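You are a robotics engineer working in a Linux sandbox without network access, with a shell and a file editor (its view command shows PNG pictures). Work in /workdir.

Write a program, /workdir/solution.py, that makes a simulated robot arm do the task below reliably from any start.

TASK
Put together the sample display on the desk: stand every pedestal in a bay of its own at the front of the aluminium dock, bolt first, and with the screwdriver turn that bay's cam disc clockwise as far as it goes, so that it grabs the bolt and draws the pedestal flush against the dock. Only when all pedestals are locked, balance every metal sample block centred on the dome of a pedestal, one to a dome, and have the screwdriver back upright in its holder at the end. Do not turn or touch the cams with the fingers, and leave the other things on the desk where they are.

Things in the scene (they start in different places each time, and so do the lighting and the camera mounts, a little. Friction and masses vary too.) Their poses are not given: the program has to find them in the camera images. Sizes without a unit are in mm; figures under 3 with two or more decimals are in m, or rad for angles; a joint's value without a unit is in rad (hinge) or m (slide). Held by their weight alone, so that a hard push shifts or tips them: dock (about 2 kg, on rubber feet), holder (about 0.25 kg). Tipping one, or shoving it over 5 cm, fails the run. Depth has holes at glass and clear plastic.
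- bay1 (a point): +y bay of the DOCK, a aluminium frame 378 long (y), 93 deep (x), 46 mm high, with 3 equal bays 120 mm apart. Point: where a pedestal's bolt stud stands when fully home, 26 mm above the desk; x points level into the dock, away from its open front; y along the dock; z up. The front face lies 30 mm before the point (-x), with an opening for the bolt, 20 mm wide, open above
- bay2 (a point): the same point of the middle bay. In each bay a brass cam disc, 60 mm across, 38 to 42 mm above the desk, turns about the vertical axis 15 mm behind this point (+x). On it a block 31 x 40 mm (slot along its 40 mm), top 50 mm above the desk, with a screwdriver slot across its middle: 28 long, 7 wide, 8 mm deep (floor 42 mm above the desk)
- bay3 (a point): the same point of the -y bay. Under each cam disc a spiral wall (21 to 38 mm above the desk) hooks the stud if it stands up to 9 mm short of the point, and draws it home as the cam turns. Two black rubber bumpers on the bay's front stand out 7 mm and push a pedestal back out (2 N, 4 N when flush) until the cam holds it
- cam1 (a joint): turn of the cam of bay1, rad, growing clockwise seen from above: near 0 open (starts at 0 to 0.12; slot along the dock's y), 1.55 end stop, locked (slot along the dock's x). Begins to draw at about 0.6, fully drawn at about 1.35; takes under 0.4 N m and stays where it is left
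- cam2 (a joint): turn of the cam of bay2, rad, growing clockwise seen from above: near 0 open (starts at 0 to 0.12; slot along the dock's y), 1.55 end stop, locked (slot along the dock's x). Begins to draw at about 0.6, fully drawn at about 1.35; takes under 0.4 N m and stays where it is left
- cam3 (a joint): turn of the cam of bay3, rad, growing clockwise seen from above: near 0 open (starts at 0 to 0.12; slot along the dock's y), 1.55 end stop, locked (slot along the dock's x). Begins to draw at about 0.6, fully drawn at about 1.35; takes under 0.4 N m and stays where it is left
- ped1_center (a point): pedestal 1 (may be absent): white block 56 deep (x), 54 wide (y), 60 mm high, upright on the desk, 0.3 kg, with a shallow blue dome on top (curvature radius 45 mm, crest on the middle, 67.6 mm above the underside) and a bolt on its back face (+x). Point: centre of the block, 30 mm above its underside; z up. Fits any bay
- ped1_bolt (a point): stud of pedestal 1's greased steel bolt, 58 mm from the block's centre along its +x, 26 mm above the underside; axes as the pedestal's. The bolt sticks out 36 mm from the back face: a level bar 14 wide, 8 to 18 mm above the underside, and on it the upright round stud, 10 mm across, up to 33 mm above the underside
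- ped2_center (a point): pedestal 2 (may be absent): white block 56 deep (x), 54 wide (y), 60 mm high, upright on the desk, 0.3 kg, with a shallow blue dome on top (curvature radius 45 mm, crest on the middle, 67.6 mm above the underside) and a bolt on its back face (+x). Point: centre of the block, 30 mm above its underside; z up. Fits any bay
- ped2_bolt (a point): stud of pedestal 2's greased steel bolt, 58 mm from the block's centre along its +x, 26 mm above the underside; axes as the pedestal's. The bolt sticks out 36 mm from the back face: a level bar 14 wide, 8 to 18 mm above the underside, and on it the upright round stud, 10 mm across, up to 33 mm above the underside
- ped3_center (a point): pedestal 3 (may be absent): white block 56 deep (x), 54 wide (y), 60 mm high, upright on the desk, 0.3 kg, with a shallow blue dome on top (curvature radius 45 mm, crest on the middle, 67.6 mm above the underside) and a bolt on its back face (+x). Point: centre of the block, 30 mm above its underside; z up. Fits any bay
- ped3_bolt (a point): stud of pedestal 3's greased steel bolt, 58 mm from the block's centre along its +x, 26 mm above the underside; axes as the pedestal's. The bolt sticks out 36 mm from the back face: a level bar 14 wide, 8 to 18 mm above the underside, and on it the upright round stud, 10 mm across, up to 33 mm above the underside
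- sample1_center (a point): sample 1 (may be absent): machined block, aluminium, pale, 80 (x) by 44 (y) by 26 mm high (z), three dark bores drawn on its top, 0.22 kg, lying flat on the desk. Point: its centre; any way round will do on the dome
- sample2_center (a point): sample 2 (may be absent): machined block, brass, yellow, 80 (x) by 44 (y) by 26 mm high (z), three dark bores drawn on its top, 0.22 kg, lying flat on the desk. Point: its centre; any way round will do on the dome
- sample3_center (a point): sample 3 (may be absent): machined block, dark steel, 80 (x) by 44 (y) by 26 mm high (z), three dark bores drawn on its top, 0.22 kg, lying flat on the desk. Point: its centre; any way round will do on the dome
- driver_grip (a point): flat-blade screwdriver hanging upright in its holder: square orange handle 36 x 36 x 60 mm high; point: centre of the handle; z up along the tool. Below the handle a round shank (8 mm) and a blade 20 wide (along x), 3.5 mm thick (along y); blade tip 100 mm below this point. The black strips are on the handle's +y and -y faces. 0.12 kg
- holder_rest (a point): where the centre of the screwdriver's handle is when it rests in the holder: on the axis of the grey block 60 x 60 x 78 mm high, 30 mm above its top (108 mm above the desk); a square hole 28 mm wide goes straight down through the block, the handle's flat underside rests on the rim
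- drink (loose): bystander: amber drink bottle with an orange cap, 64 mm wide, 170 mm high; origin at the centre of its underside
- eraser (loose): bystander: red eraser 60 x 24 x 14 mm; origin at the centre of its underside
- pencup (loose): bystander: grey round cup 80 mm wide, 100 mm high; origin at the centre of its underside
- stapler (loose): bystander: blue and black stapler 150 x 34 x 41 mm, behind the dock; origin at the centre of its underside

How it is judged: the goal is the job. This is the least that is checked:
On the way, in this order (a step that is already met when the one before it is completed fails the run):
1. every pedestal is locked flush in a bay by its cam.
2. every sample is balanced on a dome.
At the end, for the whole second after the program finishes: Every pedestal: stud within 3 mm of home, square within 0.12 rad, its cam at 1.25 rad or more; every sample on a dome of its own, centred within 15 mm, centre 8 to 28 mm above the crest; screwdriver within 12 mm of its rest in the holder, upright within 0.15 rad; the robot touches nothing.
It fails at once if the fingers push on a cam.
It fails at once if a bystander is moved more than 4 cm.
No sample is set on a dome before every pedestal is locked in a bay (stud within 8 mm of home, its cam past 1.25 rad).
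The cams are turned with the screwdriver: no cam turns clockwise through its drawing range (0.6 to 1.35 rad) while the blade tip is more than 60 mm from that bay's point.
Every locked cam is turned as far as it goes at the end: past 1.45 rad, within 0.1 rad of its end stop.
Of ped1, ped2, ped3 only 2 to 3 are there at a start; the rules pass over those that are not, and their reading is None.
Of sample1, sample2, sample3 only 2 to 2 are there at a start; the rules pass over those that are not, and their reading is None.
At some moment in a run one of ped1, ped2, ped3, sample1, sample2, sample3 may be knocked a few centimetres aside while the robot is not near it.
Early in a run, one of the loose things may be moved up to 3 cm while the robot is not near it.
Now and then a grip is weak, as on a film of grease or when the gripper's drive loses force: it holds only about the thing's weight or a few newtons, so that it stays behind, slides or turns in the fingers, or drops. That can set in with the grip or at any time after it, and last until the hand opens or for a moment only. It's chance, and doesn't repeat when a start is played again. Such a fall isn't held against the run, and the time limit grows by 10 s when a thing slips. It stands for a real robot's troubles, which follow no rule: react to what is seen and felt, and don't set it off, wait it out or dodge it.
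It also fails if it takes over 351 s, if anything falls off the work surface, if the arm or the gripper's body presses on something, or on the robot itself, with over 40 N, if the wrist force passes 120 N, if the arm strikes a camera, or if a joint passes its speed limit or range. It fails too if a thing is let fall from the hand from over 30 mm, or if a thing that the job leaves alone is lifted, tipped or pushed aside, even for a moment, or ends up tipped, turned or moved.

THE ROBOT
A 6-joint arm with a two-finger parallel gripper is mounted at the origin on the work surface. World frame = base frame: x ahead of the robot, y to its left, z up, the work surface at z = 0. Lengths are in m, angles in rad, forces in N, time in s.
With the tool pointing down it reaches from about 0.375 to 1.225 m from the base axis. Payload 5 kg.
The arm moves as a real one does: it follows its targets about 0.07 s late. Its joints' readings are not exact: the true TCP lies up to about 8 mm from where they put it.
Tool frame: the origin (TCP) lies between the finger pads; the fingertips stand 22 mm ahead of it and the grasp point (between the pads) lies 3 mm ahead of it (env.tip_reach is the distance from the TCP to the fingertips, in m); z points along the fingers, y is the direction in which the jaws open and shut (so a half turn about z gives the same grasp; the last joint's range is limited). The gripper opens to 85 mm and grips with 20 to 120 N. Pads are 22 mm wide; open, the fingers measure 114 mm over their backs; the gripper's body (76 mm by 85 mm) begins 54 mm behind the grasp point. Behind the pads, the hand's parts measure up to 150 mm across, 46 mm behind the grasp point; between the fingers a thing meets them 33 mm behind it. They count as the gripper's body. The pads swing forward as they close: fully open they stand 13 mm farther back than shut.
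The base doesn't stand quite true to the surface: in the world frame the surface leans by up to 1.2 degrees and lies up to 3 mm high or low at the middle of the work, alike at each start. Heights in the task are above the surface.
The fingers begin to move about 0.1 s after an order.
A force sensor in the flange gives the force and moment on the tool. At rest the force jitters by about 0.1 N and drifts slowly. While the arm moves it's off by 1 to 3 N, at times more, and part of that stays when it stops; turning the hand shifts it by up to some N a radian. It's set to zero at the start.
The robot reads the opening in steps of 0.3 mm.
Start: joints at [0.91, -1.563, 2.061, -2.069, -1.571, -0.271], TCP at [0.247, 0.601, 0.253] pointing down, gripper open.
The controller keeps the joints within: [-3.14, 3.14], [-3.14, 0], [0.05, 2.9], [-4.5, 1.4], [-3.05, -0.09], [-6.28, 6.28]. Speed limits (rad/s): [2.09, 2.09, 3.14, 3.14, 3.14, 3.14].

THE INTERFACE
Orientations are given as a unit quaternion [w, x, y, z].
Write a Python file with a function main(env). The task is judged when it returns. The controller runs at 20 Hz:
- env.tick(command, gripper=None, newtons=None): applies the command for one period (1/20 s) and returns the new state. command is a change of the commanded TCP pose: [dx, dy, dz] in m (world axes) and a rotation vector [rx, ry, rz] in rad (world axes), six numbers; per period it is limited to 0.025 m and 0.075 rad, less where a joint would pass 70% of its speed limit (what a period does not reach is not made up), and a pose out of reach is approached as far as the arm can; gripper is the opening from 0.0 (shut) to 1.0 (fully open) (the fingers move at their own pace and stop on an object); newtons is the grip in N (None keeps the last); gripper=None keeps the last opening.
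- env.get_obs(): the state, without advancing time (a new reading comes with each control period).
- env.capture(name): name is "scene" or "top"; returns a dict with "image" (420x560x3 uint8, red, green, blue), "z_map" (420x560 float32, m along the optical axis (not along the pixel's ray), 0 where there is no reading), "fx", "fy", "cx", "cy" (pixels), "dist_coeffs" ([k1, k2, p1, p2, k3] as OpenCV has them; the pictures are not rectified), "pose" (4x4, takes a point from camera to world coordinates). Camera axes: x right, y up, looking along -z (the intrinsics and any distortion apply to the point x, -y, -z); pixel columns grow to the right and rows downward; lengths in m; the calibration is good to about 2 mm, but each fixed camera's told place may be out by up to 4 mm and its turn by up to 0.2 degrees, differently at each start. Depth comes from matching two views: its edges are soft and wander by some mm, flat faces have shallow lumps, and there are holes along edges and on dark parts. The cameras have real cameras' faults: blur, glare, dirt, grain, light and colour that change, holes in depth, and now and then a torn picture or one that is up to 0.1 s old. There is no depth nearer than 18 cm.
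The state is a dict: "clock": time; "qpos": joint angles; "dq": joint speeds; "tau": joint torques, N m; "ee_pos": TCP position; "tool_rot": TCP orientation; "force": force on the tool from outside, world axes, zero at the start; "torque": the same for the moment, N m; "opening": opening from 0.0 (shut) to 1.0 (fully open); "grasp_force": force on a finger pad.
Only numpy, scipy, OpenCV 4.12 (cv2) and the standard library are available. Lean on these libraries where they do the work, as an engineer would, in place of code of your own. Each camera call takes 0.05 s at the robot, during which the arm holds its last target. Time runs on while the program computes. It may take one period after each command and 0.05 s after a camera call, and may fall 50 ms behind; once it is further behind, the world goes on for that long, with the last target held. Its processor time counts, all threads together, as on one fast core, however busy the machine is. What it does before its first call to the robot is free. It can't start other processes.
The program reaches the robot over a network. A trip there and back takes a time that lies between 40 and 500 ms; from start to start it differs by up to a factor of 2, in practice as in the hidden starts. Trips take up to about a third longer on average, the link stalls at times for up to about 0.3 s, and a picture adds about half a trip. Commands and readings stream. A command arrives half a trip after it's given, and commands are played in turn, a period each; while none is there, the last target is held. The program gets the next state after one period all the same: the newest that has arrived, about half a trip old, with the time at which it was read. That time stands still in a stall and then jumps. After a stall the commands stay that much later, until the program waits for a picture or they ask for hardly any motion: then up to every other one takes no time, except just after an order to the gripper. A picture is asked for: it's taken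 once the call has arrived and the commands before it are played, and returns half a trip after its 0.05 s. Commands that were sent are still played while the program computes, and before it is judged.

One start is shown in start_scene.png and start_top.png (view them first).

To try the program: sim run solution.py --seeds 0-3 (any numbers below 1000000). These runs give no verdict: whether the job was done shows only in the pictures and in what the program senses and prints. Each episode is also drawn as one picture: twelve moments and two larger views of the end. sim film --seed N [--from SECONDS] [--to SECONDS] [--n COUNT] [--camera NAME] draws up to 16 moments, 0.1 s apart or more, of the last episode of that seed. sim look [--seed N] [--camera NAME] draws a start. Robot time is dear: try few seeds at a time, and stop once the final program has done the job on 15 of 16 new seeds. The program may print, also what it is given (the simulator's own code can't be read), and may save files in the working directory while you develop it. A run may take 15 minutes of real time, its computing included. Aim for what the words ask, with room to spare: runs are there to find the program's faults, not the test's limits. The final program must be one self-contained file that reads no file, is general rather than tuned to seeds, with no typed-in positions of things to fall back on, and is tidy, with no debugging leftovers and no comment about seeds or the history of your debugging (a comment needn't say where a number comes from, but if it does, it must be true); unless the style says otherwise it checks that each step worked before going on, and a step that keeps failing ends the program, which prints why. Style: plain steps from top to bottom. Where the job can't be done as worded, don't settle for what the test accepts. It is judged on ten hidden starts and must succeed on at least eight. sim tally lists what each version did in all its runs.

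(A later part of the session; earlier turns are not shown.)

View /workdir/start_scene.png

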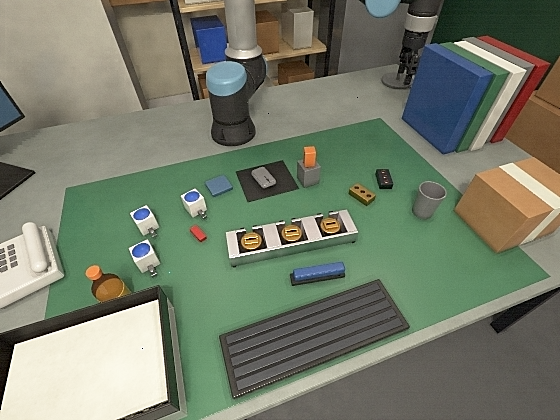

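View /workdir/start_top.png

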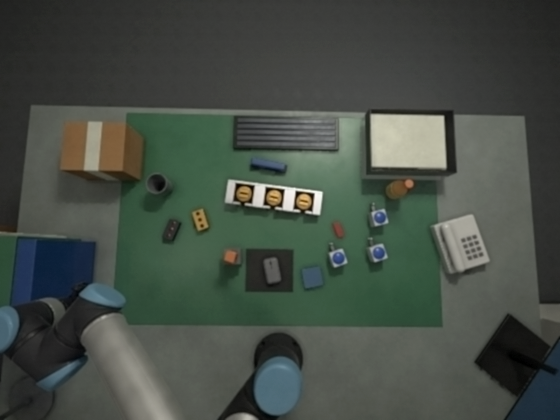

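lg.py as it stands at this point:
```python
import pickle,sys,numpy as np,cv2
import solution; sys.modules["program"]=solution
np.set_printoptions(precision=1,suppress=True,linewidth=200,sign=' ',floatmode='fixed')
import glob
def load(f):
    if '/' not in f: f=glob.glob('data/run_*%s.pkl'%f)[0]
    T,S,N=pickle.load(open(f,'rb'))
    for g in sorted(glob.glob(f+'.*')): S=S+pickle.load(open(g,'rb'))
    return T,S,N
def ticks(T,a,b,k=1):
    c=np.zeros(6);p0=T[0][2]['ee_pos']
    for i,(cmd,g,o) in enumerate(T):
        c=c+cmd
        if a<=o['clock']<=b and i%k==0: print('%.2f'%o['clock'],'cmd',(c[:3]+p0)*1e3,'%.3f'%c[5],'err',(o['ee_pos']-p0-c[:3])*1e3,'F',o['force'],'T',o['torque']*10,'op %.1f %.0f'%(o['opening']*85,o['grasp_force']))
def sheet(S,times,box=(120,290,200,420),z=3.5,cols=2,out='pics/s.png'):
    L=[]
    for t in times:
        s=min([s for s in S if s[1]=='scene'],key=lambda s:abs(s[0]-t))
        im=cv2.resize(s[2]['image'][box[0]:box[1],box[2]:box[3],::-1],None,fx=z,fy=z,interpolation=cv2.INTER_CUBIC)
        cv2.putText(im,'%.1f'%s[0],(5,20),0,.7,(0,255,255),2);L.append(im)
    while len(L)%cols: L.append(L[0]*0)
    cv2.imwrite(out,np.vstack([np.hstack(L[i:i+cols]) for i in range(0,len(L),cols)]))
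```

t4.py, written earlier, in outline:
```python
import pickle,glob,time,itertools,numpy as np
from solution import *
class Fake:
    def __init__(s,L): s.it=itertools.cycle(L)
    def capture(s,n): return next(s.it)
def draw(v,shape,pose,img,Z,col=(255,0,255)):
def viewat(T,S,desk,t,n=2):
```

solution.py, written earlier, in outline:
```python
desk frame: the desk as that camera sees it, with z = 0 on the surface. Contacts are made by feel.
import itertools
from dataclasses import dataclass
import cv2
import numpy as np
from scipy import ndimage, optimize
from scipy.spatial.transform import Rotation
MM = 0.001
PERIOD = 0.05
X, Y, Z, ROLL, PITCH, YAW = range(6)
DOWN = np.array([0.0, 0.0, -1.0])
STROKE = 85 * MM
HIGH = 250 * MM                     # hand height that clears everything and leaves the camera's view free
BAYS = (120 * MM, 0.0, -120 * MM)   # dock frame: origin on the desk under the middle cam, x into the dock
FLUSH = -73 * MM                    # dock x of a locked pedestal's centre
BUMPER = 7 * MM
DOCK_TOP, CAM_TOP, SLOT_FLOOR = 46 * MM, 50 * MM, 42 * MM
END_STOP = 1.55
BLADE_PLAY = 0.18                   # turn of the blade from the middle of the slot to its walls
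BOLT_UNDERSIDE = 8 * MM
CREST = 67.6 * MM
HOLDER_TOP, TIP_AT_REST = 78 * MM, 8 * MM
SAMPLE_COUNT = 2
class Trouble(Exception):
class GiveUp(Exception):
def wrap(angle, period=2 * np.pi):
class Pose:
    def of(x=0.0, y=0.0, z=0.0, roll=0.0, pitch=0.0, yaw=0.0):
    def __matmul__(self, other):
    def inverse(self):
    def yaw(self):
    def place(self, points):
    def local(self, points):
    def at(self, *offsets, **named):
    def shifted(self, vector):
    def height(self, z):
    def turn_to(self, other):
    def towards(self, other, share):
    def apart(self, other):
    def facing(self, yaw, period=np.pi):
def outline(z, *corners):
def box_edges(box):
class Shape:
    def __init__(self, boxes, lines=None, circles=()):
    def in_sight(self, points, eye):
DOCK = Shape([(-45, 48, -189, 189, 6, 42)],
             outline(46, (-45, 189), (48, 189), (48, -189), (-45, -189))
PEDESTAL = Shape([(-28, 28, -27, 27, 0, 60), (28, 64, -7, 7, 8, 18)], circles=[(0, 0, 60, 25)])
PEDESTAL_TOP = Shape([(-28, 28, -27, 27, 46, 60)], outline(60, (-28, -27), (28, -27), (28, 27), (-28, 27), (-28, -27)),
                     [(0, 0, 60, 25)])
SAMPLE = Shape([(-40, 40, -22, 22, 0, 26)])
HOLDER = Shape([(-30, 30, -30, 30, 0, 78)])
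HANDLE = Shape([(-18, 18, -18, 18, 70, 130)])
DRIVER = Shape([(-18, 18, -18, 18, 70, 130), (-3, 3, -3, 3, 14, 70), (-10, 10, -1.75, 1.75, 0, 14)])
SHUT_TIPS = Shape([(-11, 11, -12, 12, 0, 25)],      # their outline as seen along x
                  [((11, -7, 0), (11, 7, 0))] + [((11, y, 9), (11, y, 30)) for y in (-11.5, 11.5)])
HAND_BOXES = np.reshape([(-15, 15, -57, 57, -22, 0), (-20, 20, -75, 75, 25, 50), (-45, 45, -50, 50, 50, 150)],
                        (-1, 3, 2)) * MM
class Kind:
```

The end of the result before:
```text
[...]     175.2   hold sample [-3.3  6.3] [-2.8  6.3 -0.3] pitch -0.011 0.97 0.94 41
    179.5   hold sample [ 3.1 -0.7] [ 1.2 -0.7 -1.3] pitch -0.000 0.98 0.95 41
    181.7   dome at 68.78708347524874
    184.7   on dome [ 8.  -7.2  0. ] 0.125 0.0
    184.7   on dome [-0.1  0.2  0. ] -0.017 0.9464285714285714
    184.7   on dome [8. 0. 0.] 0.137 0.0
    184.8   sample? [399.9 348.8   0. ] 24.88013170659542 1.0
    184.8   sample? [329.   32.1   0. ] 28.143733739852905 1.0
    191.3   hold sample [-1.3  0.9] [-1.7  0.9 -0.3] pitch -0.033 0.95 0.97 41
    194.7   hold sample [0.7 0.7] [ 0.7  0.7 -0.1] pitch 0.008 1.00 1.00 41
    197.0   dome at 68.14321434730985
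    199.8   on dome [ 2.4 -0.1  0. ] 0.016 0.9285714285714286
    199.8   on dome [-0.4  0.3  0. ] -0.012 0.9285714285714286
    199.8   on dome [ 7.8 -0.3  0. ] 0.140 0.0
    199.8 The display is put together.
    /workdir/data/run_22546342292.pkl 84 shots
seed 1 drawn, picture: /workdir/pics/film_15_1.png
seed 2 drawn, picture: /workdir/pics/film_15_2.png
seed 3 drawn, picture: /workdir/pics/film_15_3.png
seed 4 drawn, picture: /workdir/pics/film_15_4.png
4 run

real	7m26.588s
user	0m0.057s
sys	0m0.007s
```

```bash
cd /workdir; python3 - <<'E'
from lg import *
T,S,N=load('22588159824')
sheet(S,[167,178,183,198],box=(130,280,200,400),z=4)
ticks(T,179.5,183,3);print(); ticks(T,20.2,21.6,2)
T,S,N=load('22546342292');print(); ticks(T,45.4,47.5,1); print();ticks(T,117.3,118.3,1)
T,S,N=load('22432636595');print(); ticks(T,66.5,67.5,1)
E
```

View /workdir/pics/s.png

View /workdir/pics/film_15_4.png

```text
179.55 cmd [522.0 -27.8  92.0] -1.158 err [-0.2  0.1  0.6] F [ 0.1 -0.9 -2.0] T [-0.1  0.4 -0.1] op 43.1 41
179.70 cmd [522.1 -27.8  91.4] -1.158 err [-0.2  0.1  0.5] F [ 0.3 -1.1 -2.5] T [-0.2  0.4 -0.1] op 43.1 41
179.85 cmd [522.1 -27.8  90.8] -1.158 err [-0.2  0.1  0.5] F [ 0.3 -1.3 -2.4] T [-0.1  0.3 -0.1] op 43.1 41
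180.00 cmd [522.1 -27.8  90.4] -1.158 err [-0.2  0.1  0.4] F [ 0.8 -1.1 -2.3] T [-0.2  0.5 -0.1] op 43.1 41
180.15 cmd [522.1 -27.8  89.8] -1.158 err [-0.2  0.1  0.7] F [ 0.7 -1.5 -2.3] T [ 0.0  0.2 -0.1] op 43.1 41
180.30 cmd [522.1 -27.8  89.3] -1.158 err [-0.2  0.1  0.6] F [ 0.5 -0.9 -2.8] T [-0.0  0.4 -0.1] op 43.1 41
180.45 cmd [522.1 -27.8  88.8] -1.158 err [-0.2  0.1  0.7] F [ 0.4 -0.9 -2.2] T [ 0.0  0.3  0.0] op 43.1 41
180.60 cmd [522.1 -27.8  88.2] -1.158 err [-0.2  0.1  0.6] F [-0.1 -0.9 -2.0] T [ 0.1  0.4 -0.0] op 43.1 41
180.75 cmd [522.1 -27.8  87.7] -1.158 err [-0.2  0.1  0.7] F [ 0.5 -0.6 -2.4] T [ 0.0  0.4 -0.1] op 43.1 41
180.89 cmd [522.1 -27.8  87.1] -1.158 err [-0.1  0.0  0.7] F [-0.5 -0.7  1.5] T [ 0.8  2.1 -0.1] op 43.1 41
181.05 cmd [522.1 -27.8  87.6] -1.158 err [ 0.2 -0.1  0.1] F [-1.6 -0.3 10.4] T [ 2.7  6.4  0.1] op 43.1 42
181.20 cmd [522.1 -27.8  88.0] -1.158 err [ 0.3 -0.1 -0.2] F [ 1.0 -1.3  1.3] T [-0.7 -1.2 -0.1] op 43.1 41
181.35 cmd [522.1 -27.8  88.0] -1.158 err [-0.1  0.0 -0.1] F [ 0.5 -1.1 -0.2] T [ 0.3  0.4 -0.1] op 44.2 0
181.50 cmd [522.1 -27.8  88.0] -1.158 err [-0.0 -0.0 -0.0] F [ 0.7 -1.2 -0.5] T [-0.2  0.4 -0.2] op 47.1 0
181.65 cmd [522.1 -27.8  88.0] -1.158 err [-0.0  0.0 -0.0] F [ 0.2 -1.3 -0.3] T [-0.1  0.3 -0.2] op 48.2 0
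181.80 cmd [522.1 -27.8  88.0] -1.158 err [-0.0  0.0  0.0] F [ 0.5 -1.0 -0.1] T [-0.1  0.3 -0.1] op 48.2 0
181.95 cmd [522.1 -27.8  88.0] -1.158 err [-0.0  0.0 -0.0] F [ 0.3 -1.3 -0.1] T [-0.1  0.4 -0.1] op 58.6 0
182.10 cmd [522.1 -27.8  89.5] -1.158 err [-0.0  0.0 -1.5] F [ 0.4 -1.1 -0.3] T [-0.1  0.2 -0.0] op 60.2 0
182.25 cmd [521.9 -28.0 111.1] -1.158 err [  0.0   0.2 -22.1] F [ 1.0 -0.6 -2.4] T [-0.2  0.3 -0.1] op 60.2 0
182.40 cmd [521.5 -28.2 151.5] -1.158 err [  0.0   0.4 -45.1] F [ 0.7 -1.2 -4.3] T [ 0.1  0.4 -0.0] op 60.2 0
182.54 cmd [521.0 -28.5 197.1] -1.158 err [  0.4   0.4 -55.0] F [ 0.7 -1.3 -1.6] T [-0.1  0.4 -0.1] op 60.2 0
182.70 cmd [520.7 -28.7 232.5] -1.158 err [  0.5   0.2 -42.2] F [ 1.3 -2.2  0.6] T [ 0.0  0.3 -0.2] op 60.2 0
182.85 cmd [520.6 -28.8 245.8] -1.158 err [  0.5   0.0 -17.6] F [ 0.0 -1.9  0.5] T [ 0.1  0.4 -0.1] op 60.2 0
183.00 cmd [520.6 -28.8 245.8] -1.158 err [ 0.4 -0.1 -0.3] F [ 0.5 -1.6  1.0] T [-0.1  0.4 -0.1] op 60.2 0

20.27 cmd [ 364.0 -234.6   55.0] -0.729 err [-0.2  0.4 -9.1] F [-0.0 -0.6 -5.5] T [ 0.2  0.8  0.0] op 53.0 53
20.38 cmd [ 364.0 -234.6   55.0] -0.729 err [-0.0  0.1 -1.3] F [ 0.4 -1.8 -3.9] T [ 0.1  0.5 -0.2] op 53.0 53
20.48 cmd [ 364.0 -234.6   55.0] -0.729 err [-0.0  0.1  0.0] F [ 0.3 -0.9 -5.0] T [ 0.1  0.5 -0.1] op 53.0 53
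20.58 cmd [ 364.0 -234.6   55.0] -0.729 err [-0.1  0.2 -0.1] F [ 0.8 -0.9 -4.9] T [ 0.2  0.5 -0.0] op 53.0 53
21.11 cmd [ 363.9 -234.7   60.6] -0.729 err [-0.1  0.2 -5.8] F [ 0.4 -0.9 -4.5] T [ 0.2  0.5 -0.1] op 53.0 47
21.21 cmd [ 363.8 -234.8   74.3] -0.729 err [ -0.0   0.4 -18.4] F [ 1.1 -0.8 -4.8] T [ 1.1  0.6  0.0] op 53.0 31
21.31 cmd [ 363.7 -234.9   87.9] -0.729 err [ -0.1   0.5 -24.0] F [ 0.6 -0.9 -5.9] T [-0.4  0.2 -0.0] op 52.5 39
21.41 cmd [ 363.6 -234.9   93.5] -0.729 err [  0.0   0.3 -15.6] F [ 0.2 -0.1  0.4] T [ 0.0  0.2 -0.0] op 44.2 0
21.51 cmd [ 363.6 -234.9   99.2] -0.729 err [ 0.2 -0.1 -9.2] F [ 0.5 -0.1  1.8] T [ 0.1  0.2 -0.2] op 28.4 0

45.61 cmd [ 535.3 -376.5   56.0] -1.206 err [-0.0  0.1 -1.5] F [-0.4  4.3 -0.3] T [ 3.2  1.8 -0.2] op 53.3 23
45.66 cmd [ 535.2 -376.6   60.1] -1.206 err [-0.0  0.1 -5.6] F [-0.2  4.2 -0.6] T [ 3.2  1.6 -0.3] op 53.3 24
45.72 cmd [ 535.2 -376.6   66.4] -1.206 err [ -0.0   0.2 -11.7] F [ 0.5  4.3 -3.3] T [ 1.5  0.1 -0.3] op 53.3 24
45.76 cmd [ 535.1 -376.7   74.1] -1.206 err [ -0.1   0.3 -18.6] F [ 1.1  3.7 -4.3] T [ 1.1 -0.4 -0.3] op 53.3 24
45.81 cmd [ 535.1 -376.8   82.3] -1.206 err [ -0.1   0.5 -24.1] F [ 0.7  2.5 -3.3] T [ 1.0  0.1 -0.4] op 53.3 24
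45.87 cmd [ 535.0 -376.9   90.0] -1.206 err [ -0.2   0.7 -25.8] F [ 0.6  2.5 -4.0] T [ 1.2  0.3 -0.1] op 52.2 60
45.92 cmd [ 535.0 -376.9   96.3] -1.206 err [ -0.2   0.6 -24.9] F [ 0.6  4.1 -2.2] T [ 1.3  0.2 -0.4] op 52.2 60
45.96 cmd [ 534.9 -376.9  100.4] -1.206 err [ -0.1   0.5 -22.3] F [ 0.2  3.8 -2.5] T [ 1.8  0.2 -0.3] op 52.2 60
46.02 cmd [ 534.9 -377.0  101.8] -1.206 err [ -0.0   0.3 -14.5] F [-1.0  3.0 -1.8] T [ 1.4  0.0 -0.4] op 52.2 60
46.06 cmd [ 534.9 -376.6  101.8] -1.206 err [ 0.0 -0.3 -8.7] F [-0.3  4.2  0.1] T [ 1.4  0.3 -0.2] op 52.2 60
46.11 cmd [ 534.9 -375.3  101.8] -1.206 err [ 0.1 -1.7 -3.5] F [ 0.7  3.3 -1.0] T [ 1.5  0.1 -0.3] op 52.2 60
46.17 cmd [ 534.9 -373.3  101.8] -1.207 err [ 0.2 -3.8 -0.4] F [-0.3  3.4 -1.2] T [ 0.9 -0.1 -0.3] op 52.2 60
46.22 cmd [ 535.0 -370.5  101.9] -1.208 err [ 0.1 -6.2  0.1] F [ 0.2  2.8 -2.4] T [ 0.4  0.4 -0.4] op 52.2 60
46.27 cmd [ 535.0 -366.8  101.9] -1.208 err [ 0.0 -8.8  0.0] F [-0.3  2.7 -2.6] T [ 0.3  0.4 -0.3] op 52.2 60
46.30 cmd [ 535.0 -362.4  101.9] -1.210 err [ -0.1 -12.0  -0.1] F [ 0.5  2.7 -2.7] T [ 0.5  0.1 -0.3] op 52.2 60
46.37 cmd [ 535.0 -357.3  102.0] -1.211 err [ -0.1 -13.8  -0.3] F [ 0.1  2.4 -2.4] T [ 0.1  0.2 -0.2] op 52.2 60
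46.42 cmd [ 535.0 -351.4  102.0] -1.212 err [ -0.2 -16.3  -0.3] F [ 0.6  2.9 -3.3] T [ 0.2  0.3 -0.3] op 52.2 60
46.46 cmd [ 535.0 -344.8  102.1] -1.214 err [ -0.2 -19.5  -0.4] F [ 0.8  3.4 -3.3] T [ 0.3  0.2 -0.3] op 52.2 60
46.52 cmd [ 535.1 -337.5  102.2] -1.216 err [ -0.2 -21.0  -0.4] F [ 0.6  3.9 -2.8] T [ 0.3  0.4 -0.2] op 52.2 60
46.55 cmd [ 535.1 -329.6  102.2] -1.218 err [ -0.2 -25.3  -0.5] F [ 0.4  3.5 -2.1] T [ 0.4  0.2 -0.3] op 52.2 60
46.62 cmd [ 535.1 -321.1  102.3] -1.220 err [ -0.2 -25.5  -0.4] F [ 0.1  2.9 -2.5] T [ 0.3  0.4 -0.2] op 52.2 60
46.67 cmd [ 535.1 -312.0  102.4] -1.222 err [ -0.2 -27.5  -0.4] F [ 0.4  3.4 -1.8] T [ 0.2  0.1 -0.3] op 52.2 60
46.72 cmd [ 535.2 -302.3  102.5] -1.224 err [ -0.2 -29.4  -0.5] F [-0.2  4.3 -2.7] T [ 0.2  0.2 -0.3] op 52.2 60
46.77 cmd [ 535.2 -292.2  102.6] -1.227 err [ -0.2 -31.2  -0.5] F [ 1.1  3.6 -2.2] T [ 0.5  0.3 -0.5] op 52.2 60
46.82 cmd [ 535.2 -281.6  102.7] -1.229 err [ -0.2 -32.9  -0.5] F [ 1.4  4.7 -3.4] T [ 0.5  0.2 -0.1] op 52.2 60
46.86 cmd [ 535.2 -270.5  102.8] -1.232 err [ -0.2 -36.0  -0.5] F [ 2.2  4.5 -2.7] T [ 0.5  0.1 -0.3] op 52.2 60
46.92 cmd [ 535.3 -259.2  102.9] -1.235 err [ -0.2 -35.7  -0.5] F [ 0.6  5.2 -4.3] T [ 0.6  0.4 -0.4] op 52.2 60
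46.97 cmd [ 535.3 -247.5  103.0] -1.237 err [ -0.2 -37.0  -0.5] F [ 2.2  3.1 -2.6] T [ 0.5  0.2 -0.3] op 52.2 60
47.02 cmd [ 535.3 -235.5  103.1] -1.240 err [ -0.2 -38.0  -0.5] F [ 2.3  3.1 -3.9] T [ 0.8  0.1 -0.3] op 52.2 60
47.07 cmd [ 535.4 -223.4  103.2] -1.243 err [ -0.2 -38.9  -0.5] F [ 1.4  4.1 -4.1] T [ 0.8  0.0 -0.1] op 52.2 60
47.11 cmd [ 535.4 -211.1  103.3] -1.246 err [ -0.2 -41.6  -0.6] F [-1.0  3.9 -2.6] T [ 0.7  0.3 -0.3] op 52.2 60
47.16 cmd [ 535.4 -198.6  103.4] -1.249 err [ -0.2 -42.2  -0.5] F [ 0.0  2.9 -1.7] T [ 0.7  0.2 -0.2] op 52.2 60
47.22 cmd [ 535.5 -186.1  103.5] -1.252 err [ -0.2 -40.6  -0.5] F [-0.5  2.5 -2.5] T [ 1.0  0.3 -0.3] op 52.2 60
47.27 cmd [ 535.5 -173.7  103.6] -1.255 err [ -0.2 -40.8  -0.6] F [-0.4  3.2 -2.1] T [ 1.1  0.3 -0.3] op 52.2 60
47.32 cmd [ 535.6 -161.2  103.8] -1.258 err [ -0.2 -40.8  -0.5] F [-1.3  4.4 -1.9] T [ 1.1  0.2 -0.2] op 52.2 60
47.37 cmd [ 535.6 -148.9  103.9] -1.261 err [ -0.2 -40.7  -0.6] F [-0.0  3.5 -2.2] T [ 1.1  0.3 -0.1] op 52.2 60
47.42 cmd [ 535.6 -136.8  104.0] -1.264 err [ -0.2 -40.3  -0.5] F [ 1.4  4.6 -2.9] T [ 1.3  0.2 -0.3] op 52.2 60
47.46 cmd [ 535.7 -124.8  104.1] -1.267 err [ -0.2 -41.9  -0.6] F [ 2.1  2.6 -3.0] T [ 1.1  0.1 -0.3] op 52.2 60

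117.31 cmd [ 454.6  152.5  192.8] -0.746 err [-27.5  14.8  -0.2] F [-0.2  3.7 -0.5] T [ 1.6  1.5 -0.2] op 34.8 89
117.36 cmd [ 463.9  147.5  192.9] -0.699 err [-29.7  16.0  -0.2] F [-0.4  2.2  0.3] T [ 1.3  1.3 -0.0] op 34.8 89
117.42 cmd [ 473.7  142.2  192.9] -0.649 err [-30.2  16.3  -0.1] F [-0.5  3.3 -1.8] T [ 1.6  0.8 -0.3] op 34.8 90
117.47 cmd [ 483.8  136.8  192.9] -0.598 err [-31.8  17.1  -0.2] F [-1.3  3.1 -1.7] T [ 1.0  1.2 -0.1] op 34.8 90
117.51 cmd [ 494.2  131.1  192.9] -0.545 err [-34.6  18.6  -0.1] F [-3.3  4.3  0.1] T [ 1.0  1.2 -0.2] op 35.6 21
117.56 cmd [ 504.9  125.4  193.0] -0.491 err [-35.7  19.3  -0.1] F [-0.9  4.4 -0.6] T [ 0.8  0.8 -0.1] op 35.9 8
117.62 cmd [ 515.7  119.6  193.0] -0.436 err [-34.8  18.8  -0.2] F [-1.4  3.8  0.7] T [ 0.8  0.9 -0.2] op 34.8 92
117.67 cmd [ 526.5  113.8  193.0] -0.382 err [-35.3  19.0  -0.2] F [-1.9  3.0 -0.5] T [ 0.7  0.8 -0.1] op 34.8 92
117.71 cmd [ 537.3  108.0  193.0] -0.327 err [-37.3  20.1  -0.2] F [ 0.8  1.5 -0.1] T [ 0.4  0.6  0.0] op 34.8 92
117.77 cmd [ 547.9  102.2  193.1] -0.273 err [-35.4  19.1  -0.1] F [-0.6  0.7  0.2] T [ 0.3  0.7 -0.1] op 34.8 92
117.82 cmd [ 558.4   96.6  193.1] -0.220 err [-35.0  18.9  -0.1] F [-1.7  0.4 -1.3] T [ 0.2  0.4  0.0] op 34.8 92
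117.87 cmd [ 568.5   91.2  193.1] -0.169 err [-34.4  18.5  -0.1] F [-0.5  0.4 -2.2] T [ 0.3  0.2  0.0] op 34.8 92
117.92 cmd [ 578.3   85.9  193.1] -0.119 err [-33.5  18.0  -0.1] F [-0.5  1.0 -0.2] T [ 0.1  0.3  0.0] op 34.8 92
117.96 cmd [ 587.6   80.9  193.1] -0.072 err [-34.0  18.3  -0.2] F [ 0.8  1.2 -2.6] T [ 0.2  0.0  0.1] op 34.8 92
118.02 cmd [ 596.3   76.2  193.2] -0.028 err [-30.8  16.6  -0.2] F [-0.1  1.0 -1.8] T [-0.2  0.1  0.2] op 34.8 92
118.06 cmd [ 604.5   71.8  193.2] 0.013 err [-30.7  16.5  -0.1] F [ 1.3 -0.2  0.8] T [-0.2 -0.1  0.1] op 34.8 92
118.11 cmd [ 611.9   67.8  193.2] 0.051 err [-28.7  15.5  -0.1] F [ 0.2  0.5 -0.2] T [-0.1 -0.2 -0.0] op 34.8 92
118.16 cmd [ 618.7   64.1  193.2] 0.085 err [-26.4  14.2  -0.2] F [-1.6  0.8 -0.2] T [-0.3 -0.3  0.1] op 34.8 92
118.21 cmd [ 624.7   60.9  193.2] 0.116 err [-24.0  12.9  -0.1] F [ 0.4  0.3 -1.6] T [-0.2 -0.6  0.0] op 34.8 92
118.21 cmd [ 629.8   58.2  193.2] 0.142 err [-29.1  15.6  -0.2] F [ 0.4  0.3 -1.6] T [-0.2 -0.6  0.0] op 34.8 92

66.54 cmd [ 415.0  198.6  114.5] -1.479 err [ 0.5  0.1 -3.3] F [-6.9  1.1  8.1] T [-1.2  4.5 -0.6] op 35.9 85
66.59 cmd [ 415.0  198.6  117.3] -1.479 err [ 0.4  0.1 -5.9] F [-5.3  1.1 -0.6] T [-0.2  0.3 -0.5] op 35.9 86
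66.64 cmd [ 414.9  198.5  120.8] -1.479 err [ 0.0  0.1 -8.8] F [-5.6  1.2 -1.9] T [-0.1  0.8 -0.3] op 35.9 86
66.69 cmd [ 414.9  198.5  125.0] -1.479 err [ -0.1   0.1 -11.4] F [-5.8  0.4 -1.9] T [ 0.1  0.8 -0.5] op 35.9 86
66.74 cmd [ 414.8  198.4  129.7] -1.479 err [ -0.1   0.1 -13.7] F [-5.7  1.6 -1.1] T [-0.0  0.4 -0.3] op 34.8 97
66.79 cmd [ 414.8  198.4  134.8] -1.479 err [ -0.0   0.1 -15.8] F [-6.3  1.9 -1.2] T [ 0.3  0.4 -0.2] op 35.3 37
66.84 cmd [ 414.7  198.3  140.3] -1.479 err [ -0.0   0.2 -17.9] F [-6.7  0.5 -2.2] T [-0.0  0.8 -0.4] op 35.6 10
66.89 cmd [ 414.7  198.3  146.0] -1.479 err [ -0.0   0.2 -19.4] F [-4.7 -0.2 -1.9] T [-0.1  0.7 -0.5] op 34.8 92
66.93 cmd [ 414.6  198.2  151.8] -1.479 err [  0.0   0.2 -21.2] F [-5.2 -0.7 -2.5] T [-0.0  0.8 -0.3] op 34.8 92
66.99 cmd [ 414.6  198.2  157.7] -1.479 err [  0.0   0.2 -20.9] F [-5.2  0.7 -1.9] T [ 0.0  0.6 -0.4] op 34.8 92
67.04 cmd [ 414.5  198.1  163.4] -1.479 err [  0.1   0.2 -21.1] F [-6.4  0.1 -1.3] T [ 0.0  0.6 -0.5] op 34.8 92
67.08 cmd [ 414.4  198.1  168.8] -1.479 err [  0.1   0.2 -21.8] F [-5.8  0.3 -0.2] T [-0.0  0.7 -0.4] op 34.8 92
67.14 cmd [ 414.4  198.0  174.0] -1.479 err [  0.1   0.2 -20.1] F [-5.2  1.7 -0.6] T [-0.1  0.8 -0.3] op 34.8 92
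67.19 cmd [ 414.4  198.0  178.7] -1.479 err [  0.1   0.2 -19.0] F [-4.6  1.4 -2.0] T [ 0.0  0.6 -0.4] op 34.8 92
67.24 cmd [ 414.3  197.9  182.8] -1.479 err [  0.1   0.2 -17.5] F [-5.5 -0.6 -0.8] T [ 0.0  0.7 -0.5] op 34.8 92
67.29 cmd [ 414.3  197.9  186.3] -1.479 err [  0.1   0.2 -15.6] F [-6.1  1.1 -0.7] T [-0.0  0.6 -0.4] op 34.8 92
67.34 cmd [ 414.2  197.9  189.1] -1.479 err [  0.1   0.1 -13.4] F [-4.9  0.4 -2.3] T [-0.0  0.7 -0.4] op 34.8 92
67.39 cmd [ 414.2  197.8  191.2] -1.479 err [  0.1   0.1 -11.0] F [-5.8  0.2 -1.1] T [-0.1  0.8 -0.5] op 34.8 92
67.44 cmd [ 414.2  197.8  192.4] -1.479 err [ 0.1  0.1 -8.3] F [-5.3 -0.2 -1.4] T [-0.1  0.7 -0.5] op 34.8 92
67.49 cmd [ 414.2  197.8  192.8] -1.479 err [ 0.1  0.1 -5.5] F [-4.8  1.0 -0.2] T [-0.0  0.7 -0.5] op 34.8 92
```

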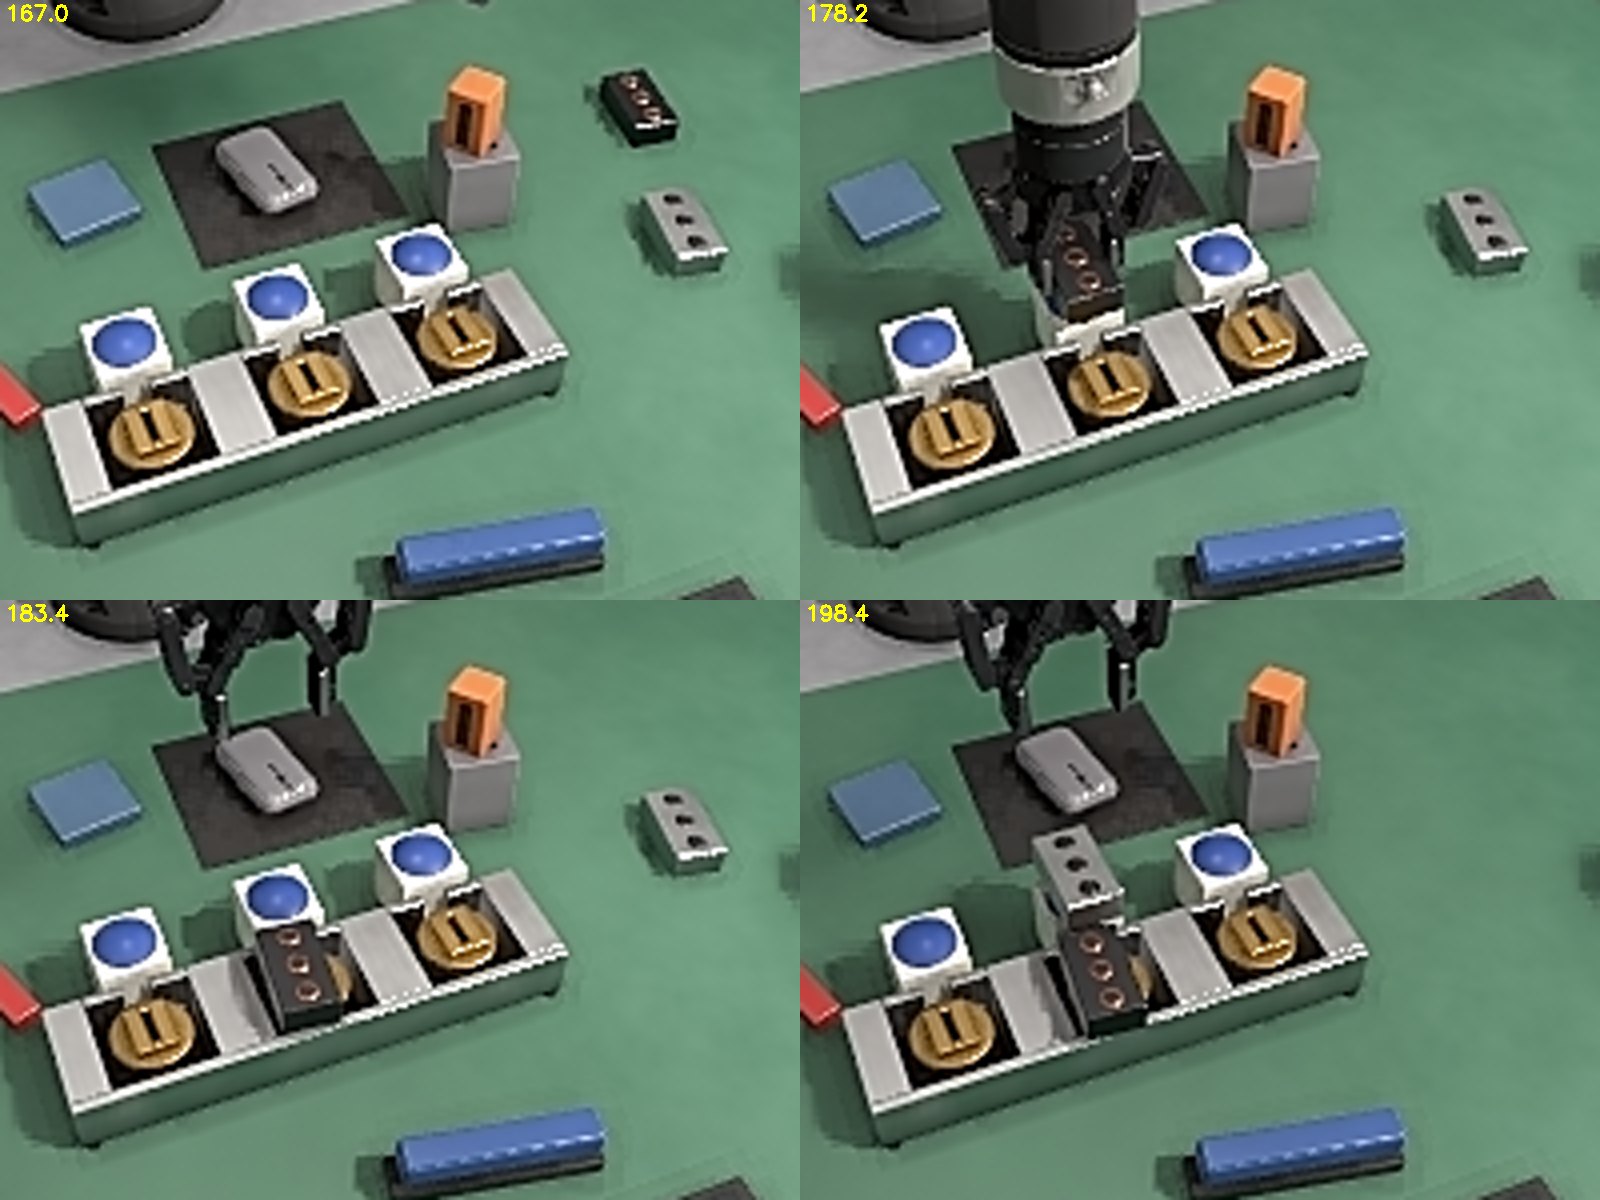

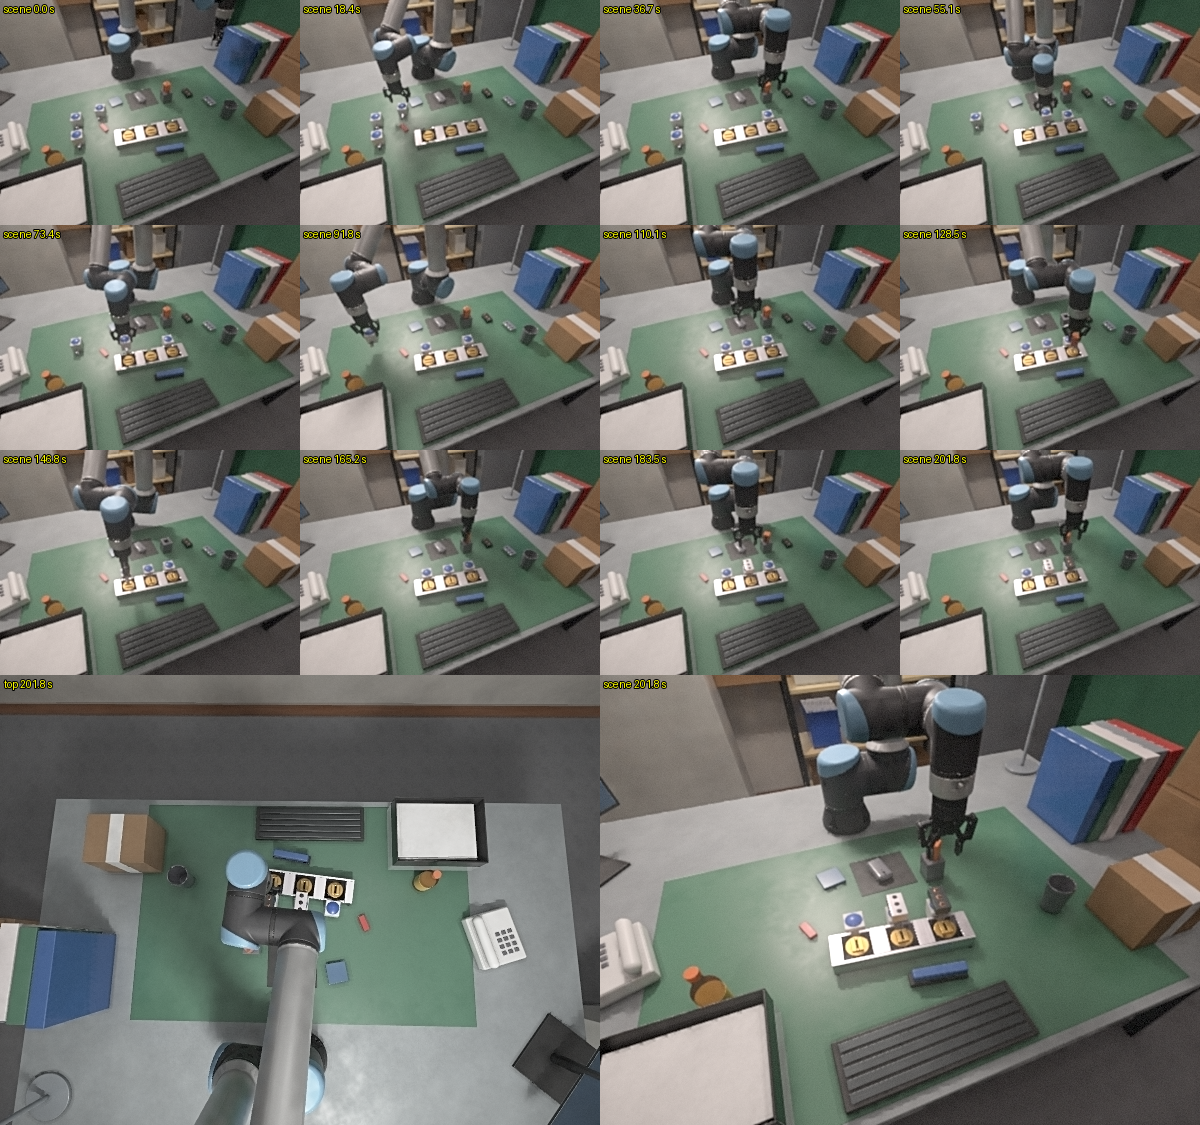

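```bash
cd /workdir; grep route data/log_1-4.txt | tail -12; cat > t7.py <<'E'
from t4 import *
from lg import *
import solution
sets=[pickle.load(open(f,'rb'))['scene'][k:k+3] for f in sorted(glob.glob('data/cap_*.pkl')) for k in (0,)]
for f,ts in (('22588159824',(167,183.5,198.4)),('22432636595',(109.5,126)),('22546342292',(168.6,))):
    T,S,N=load(f)
    for t in ts: sets.append([s[2] for s in sorted(S,key=lambda s:abs(s[0]-t))[:3]])
for sh in sets:
    e=Fake(sh); desk=find_desk(e); v=View(e,desk,3); r=Relief(v)
    for p in r.patches(19,34,83,49,25):
        s=v.fit(SAMPLE,p,level(.006,.2)); L=s.local(r.points)*1e3
        near=(abs(L[:,0])<65)&(abs(L[:,1])<45)
        c=v.cloud().reshape(-1,3); C=s.local(c[np.isfinite(c[:,2])])*1e3; C=C[(abs(C[:,0])<65)&(abs(C[:,1])<45)]
        hi=C[C[:,2]>13]
        out=np.mean((abs(hi[:,0])>43)|(abs(hi[:,1])>25))
        print(s.p[:2]*1e3,'area',(near&(L[:,2]>19)).sum()*36,'area13',(near&(L[:,2]>13)).sum()*36,'top %.1f'%(np.median(r.inside(s,.025,.012))*1e3),'out %.2f'%out, 'MOUSE'*int(s.p[1]<.1))
    for p in r.patches(66,90,83,49,25): print('high',p.p*1e3,p.yaw,np.median(r.inside(p,.025,.012)))
E
python3 t7.py
```

```text
    50.7   route [([ 538.1, -380.2,   59.1]), ([495.8, -24.5,  59.1])]
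    86.2   route [([ 404.3, -381.2,   52.2]), ([ 498.5, -144.9,   52.2])]
    167.6   route [([373.2, 384.8,  83.2]), ([541.6, 215.9,  83.2]), ([522.2, -21.7,  83.2])]
    184.1   route [([530.4, 335.7,  91.8]), ([522.2, -21.7,  91.8])]
    200.1   route [([331.4,  31.7,  97.5]), ([518.9,  98.2,  97.5])]
    211.2   route [([331.3,  31.6, 101.4]), ([518.9,  98.2, 101.4])]
    20.9   route [([ 371. , -215.9,   52.5]), ([548.9, 130.2,  52.5])]
    44.5   route [([ 533.6, -370.7,   62.2]), ([534.7,  11. ,  62.2])]
    69.4   route [([510.7,  12.9,  54.9]), ([ 520.6, -108.2,   54.9])]
    90.2   route [([ 403.1, -368.9,   81.6]), ([534.7,  11. ,  81.6])]
    169.0   route [([524.7, 440.7,  82.6]), ([560.9,  10.2,  82.6])]
    184.8   route [([399.9, 348.8,  83.5]), ([575.1, 129.5,  83.5])]
[ 496.9  431.5] area 3456 area13 4104 top 25.3 out 0.06 
[ 393.8  348.2] area 3672 area13 4068 top 25.9 out 0.05 
[ 338.3   33.5] area 4644 area13 5472 top 27.6 out 0.34 MOUSE
high [ 422.8  202.1    0.0] -0.27829965900511144 0.13638903945684433
[ 530.8  336.1] area 3420 area13 4068 top 25.8 out 0.03 
[ 390.9  319.2] area 3168 area13 3672 top 24.7 out 0.07 
[ 331.2   31.7] area 4572 area13 5256 top 28.1 out 0.36 MOUSE
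high [ 428.0  181.8    0.0] -0.16514789096441884 0.1363791823387146
[ 538.7  327.3] area 3564 area13 4392 top 25.5 out 0.05 
[ 396.1  320.9] area 3348 area13 4140 top 25.3 out 0.07 
[ 327.8   31.3] area 4644 area13 5724 top 26.2 out 0.34 MOUSE
high [ 416.0  200.0    0.0] -1.5707963267948963 0.13607671856880188
[ 515.2  434.9] area 3420 area13 4032 top 26.1 out 0.06 
[ 389.2  335.8] area 3816 area13 4284 top 26.0 out 0.06 
[ 330.3   34.4] area 4752 area13 5400 top 27.3 out 0.37 MOUSE
high [ 426.5  209.0    0.0] -1.5707963267948963 0.1375894397497177
[ 612.1   22.3] area 8820 area13 9072 top 35.3 out 0.60 MOUSE
[ 524.7  440.6] area 3492 area13 4464 top 24.6 out 0.07 
[ 400.2  348.7] area 3384 area13 4392 top 25.8 out 0.08 
[ 325.5   31.1] area 4752 area13 5292 top 28.6 out 0.35 MOUSE
high [ 404.0  186.5    0.0] 0.0 0.1372453197836876
[ 748.0   88.7] area 3960 area13 4536 top 26.6 out 0.64 MOUSE
[ 522.1  328.7] area 3672 area13 4428 top 25.3 out 0.06 
[ 383.6  339.0] area 3636 area13 4104 top 26.5 out 0.05 
[ 332.4   29.9] area 4896 area13 5760 top 28.4 out 0.36 MOUSE
high [ 410.9  172.9    0.0] 0.982793609062124 0.10832913219928741
[ 530.5  336.0] area 3420 area13 4068 top 26.8 out 0.04 
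[ 373.3  384.6] area 3348 area13 3888 top 26.1 out 0.07 
[ 331.0   31.9] area 4680 area13 5292 top 28.3 out 0.49 MOUSE
[ 530.4  336.0] area 3420 area13 3996 top 26.7 out 0.06 
[ 331.5   31.8] area 4464 area13 5040 top 27.7 out 0.33 MOUSE
high [596.4 -33.1   0.0] -0.058755399168613394 0.07549062371253967
high [ 427.4  182.6    0.0] -0.11065552910056597 0.1368640959262848
[ 331.2   31.7] area 4860 area13 5436 top 27.7 out 0.35 MOUSE
high [603.3 -32.6   0.0] -0.07393984411652997 0.07600592076778412
high [ 430.3  183.5    0.0] 1.352127222397832 0.1364501267671585
[ 461.1  488.8] area 3528 area13 4212 top 25.2 out 0.09 
[ 393.8  348.1] area 3672 area13 4320 top 26.0 out 0.07 
[ 338.6   33.6] area 4896 area13 5508 top 27.9 out 0.28 MOUSE
high [ 427.7  200.1    0.0] 1.1902896335974211 0.12977231293916702
[ 461.4  488.8] area 3528 area13 4284 top 24.9 out 0.08 
[ 351.7   34.4] area 3456 area13 3996 top 28.0 out 0.16 MOUSE
high [ 428.9  198.8    0.0] 1.1071487177940904 0.12311229854822159
[ 524.9  440.7] area 3312 area13 4104 top 25.8 out 0.05 
[ 399.9  348.7] area 3420 area13 4068 top 25.5 out 0.08 
[ 325.3   31.1] area 4824 area13 5580 top 28.0 out 0.40 MOUSE
high [ 402.5  186.5    0.0] -1.5707963267948963 0.13534005731344223
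```

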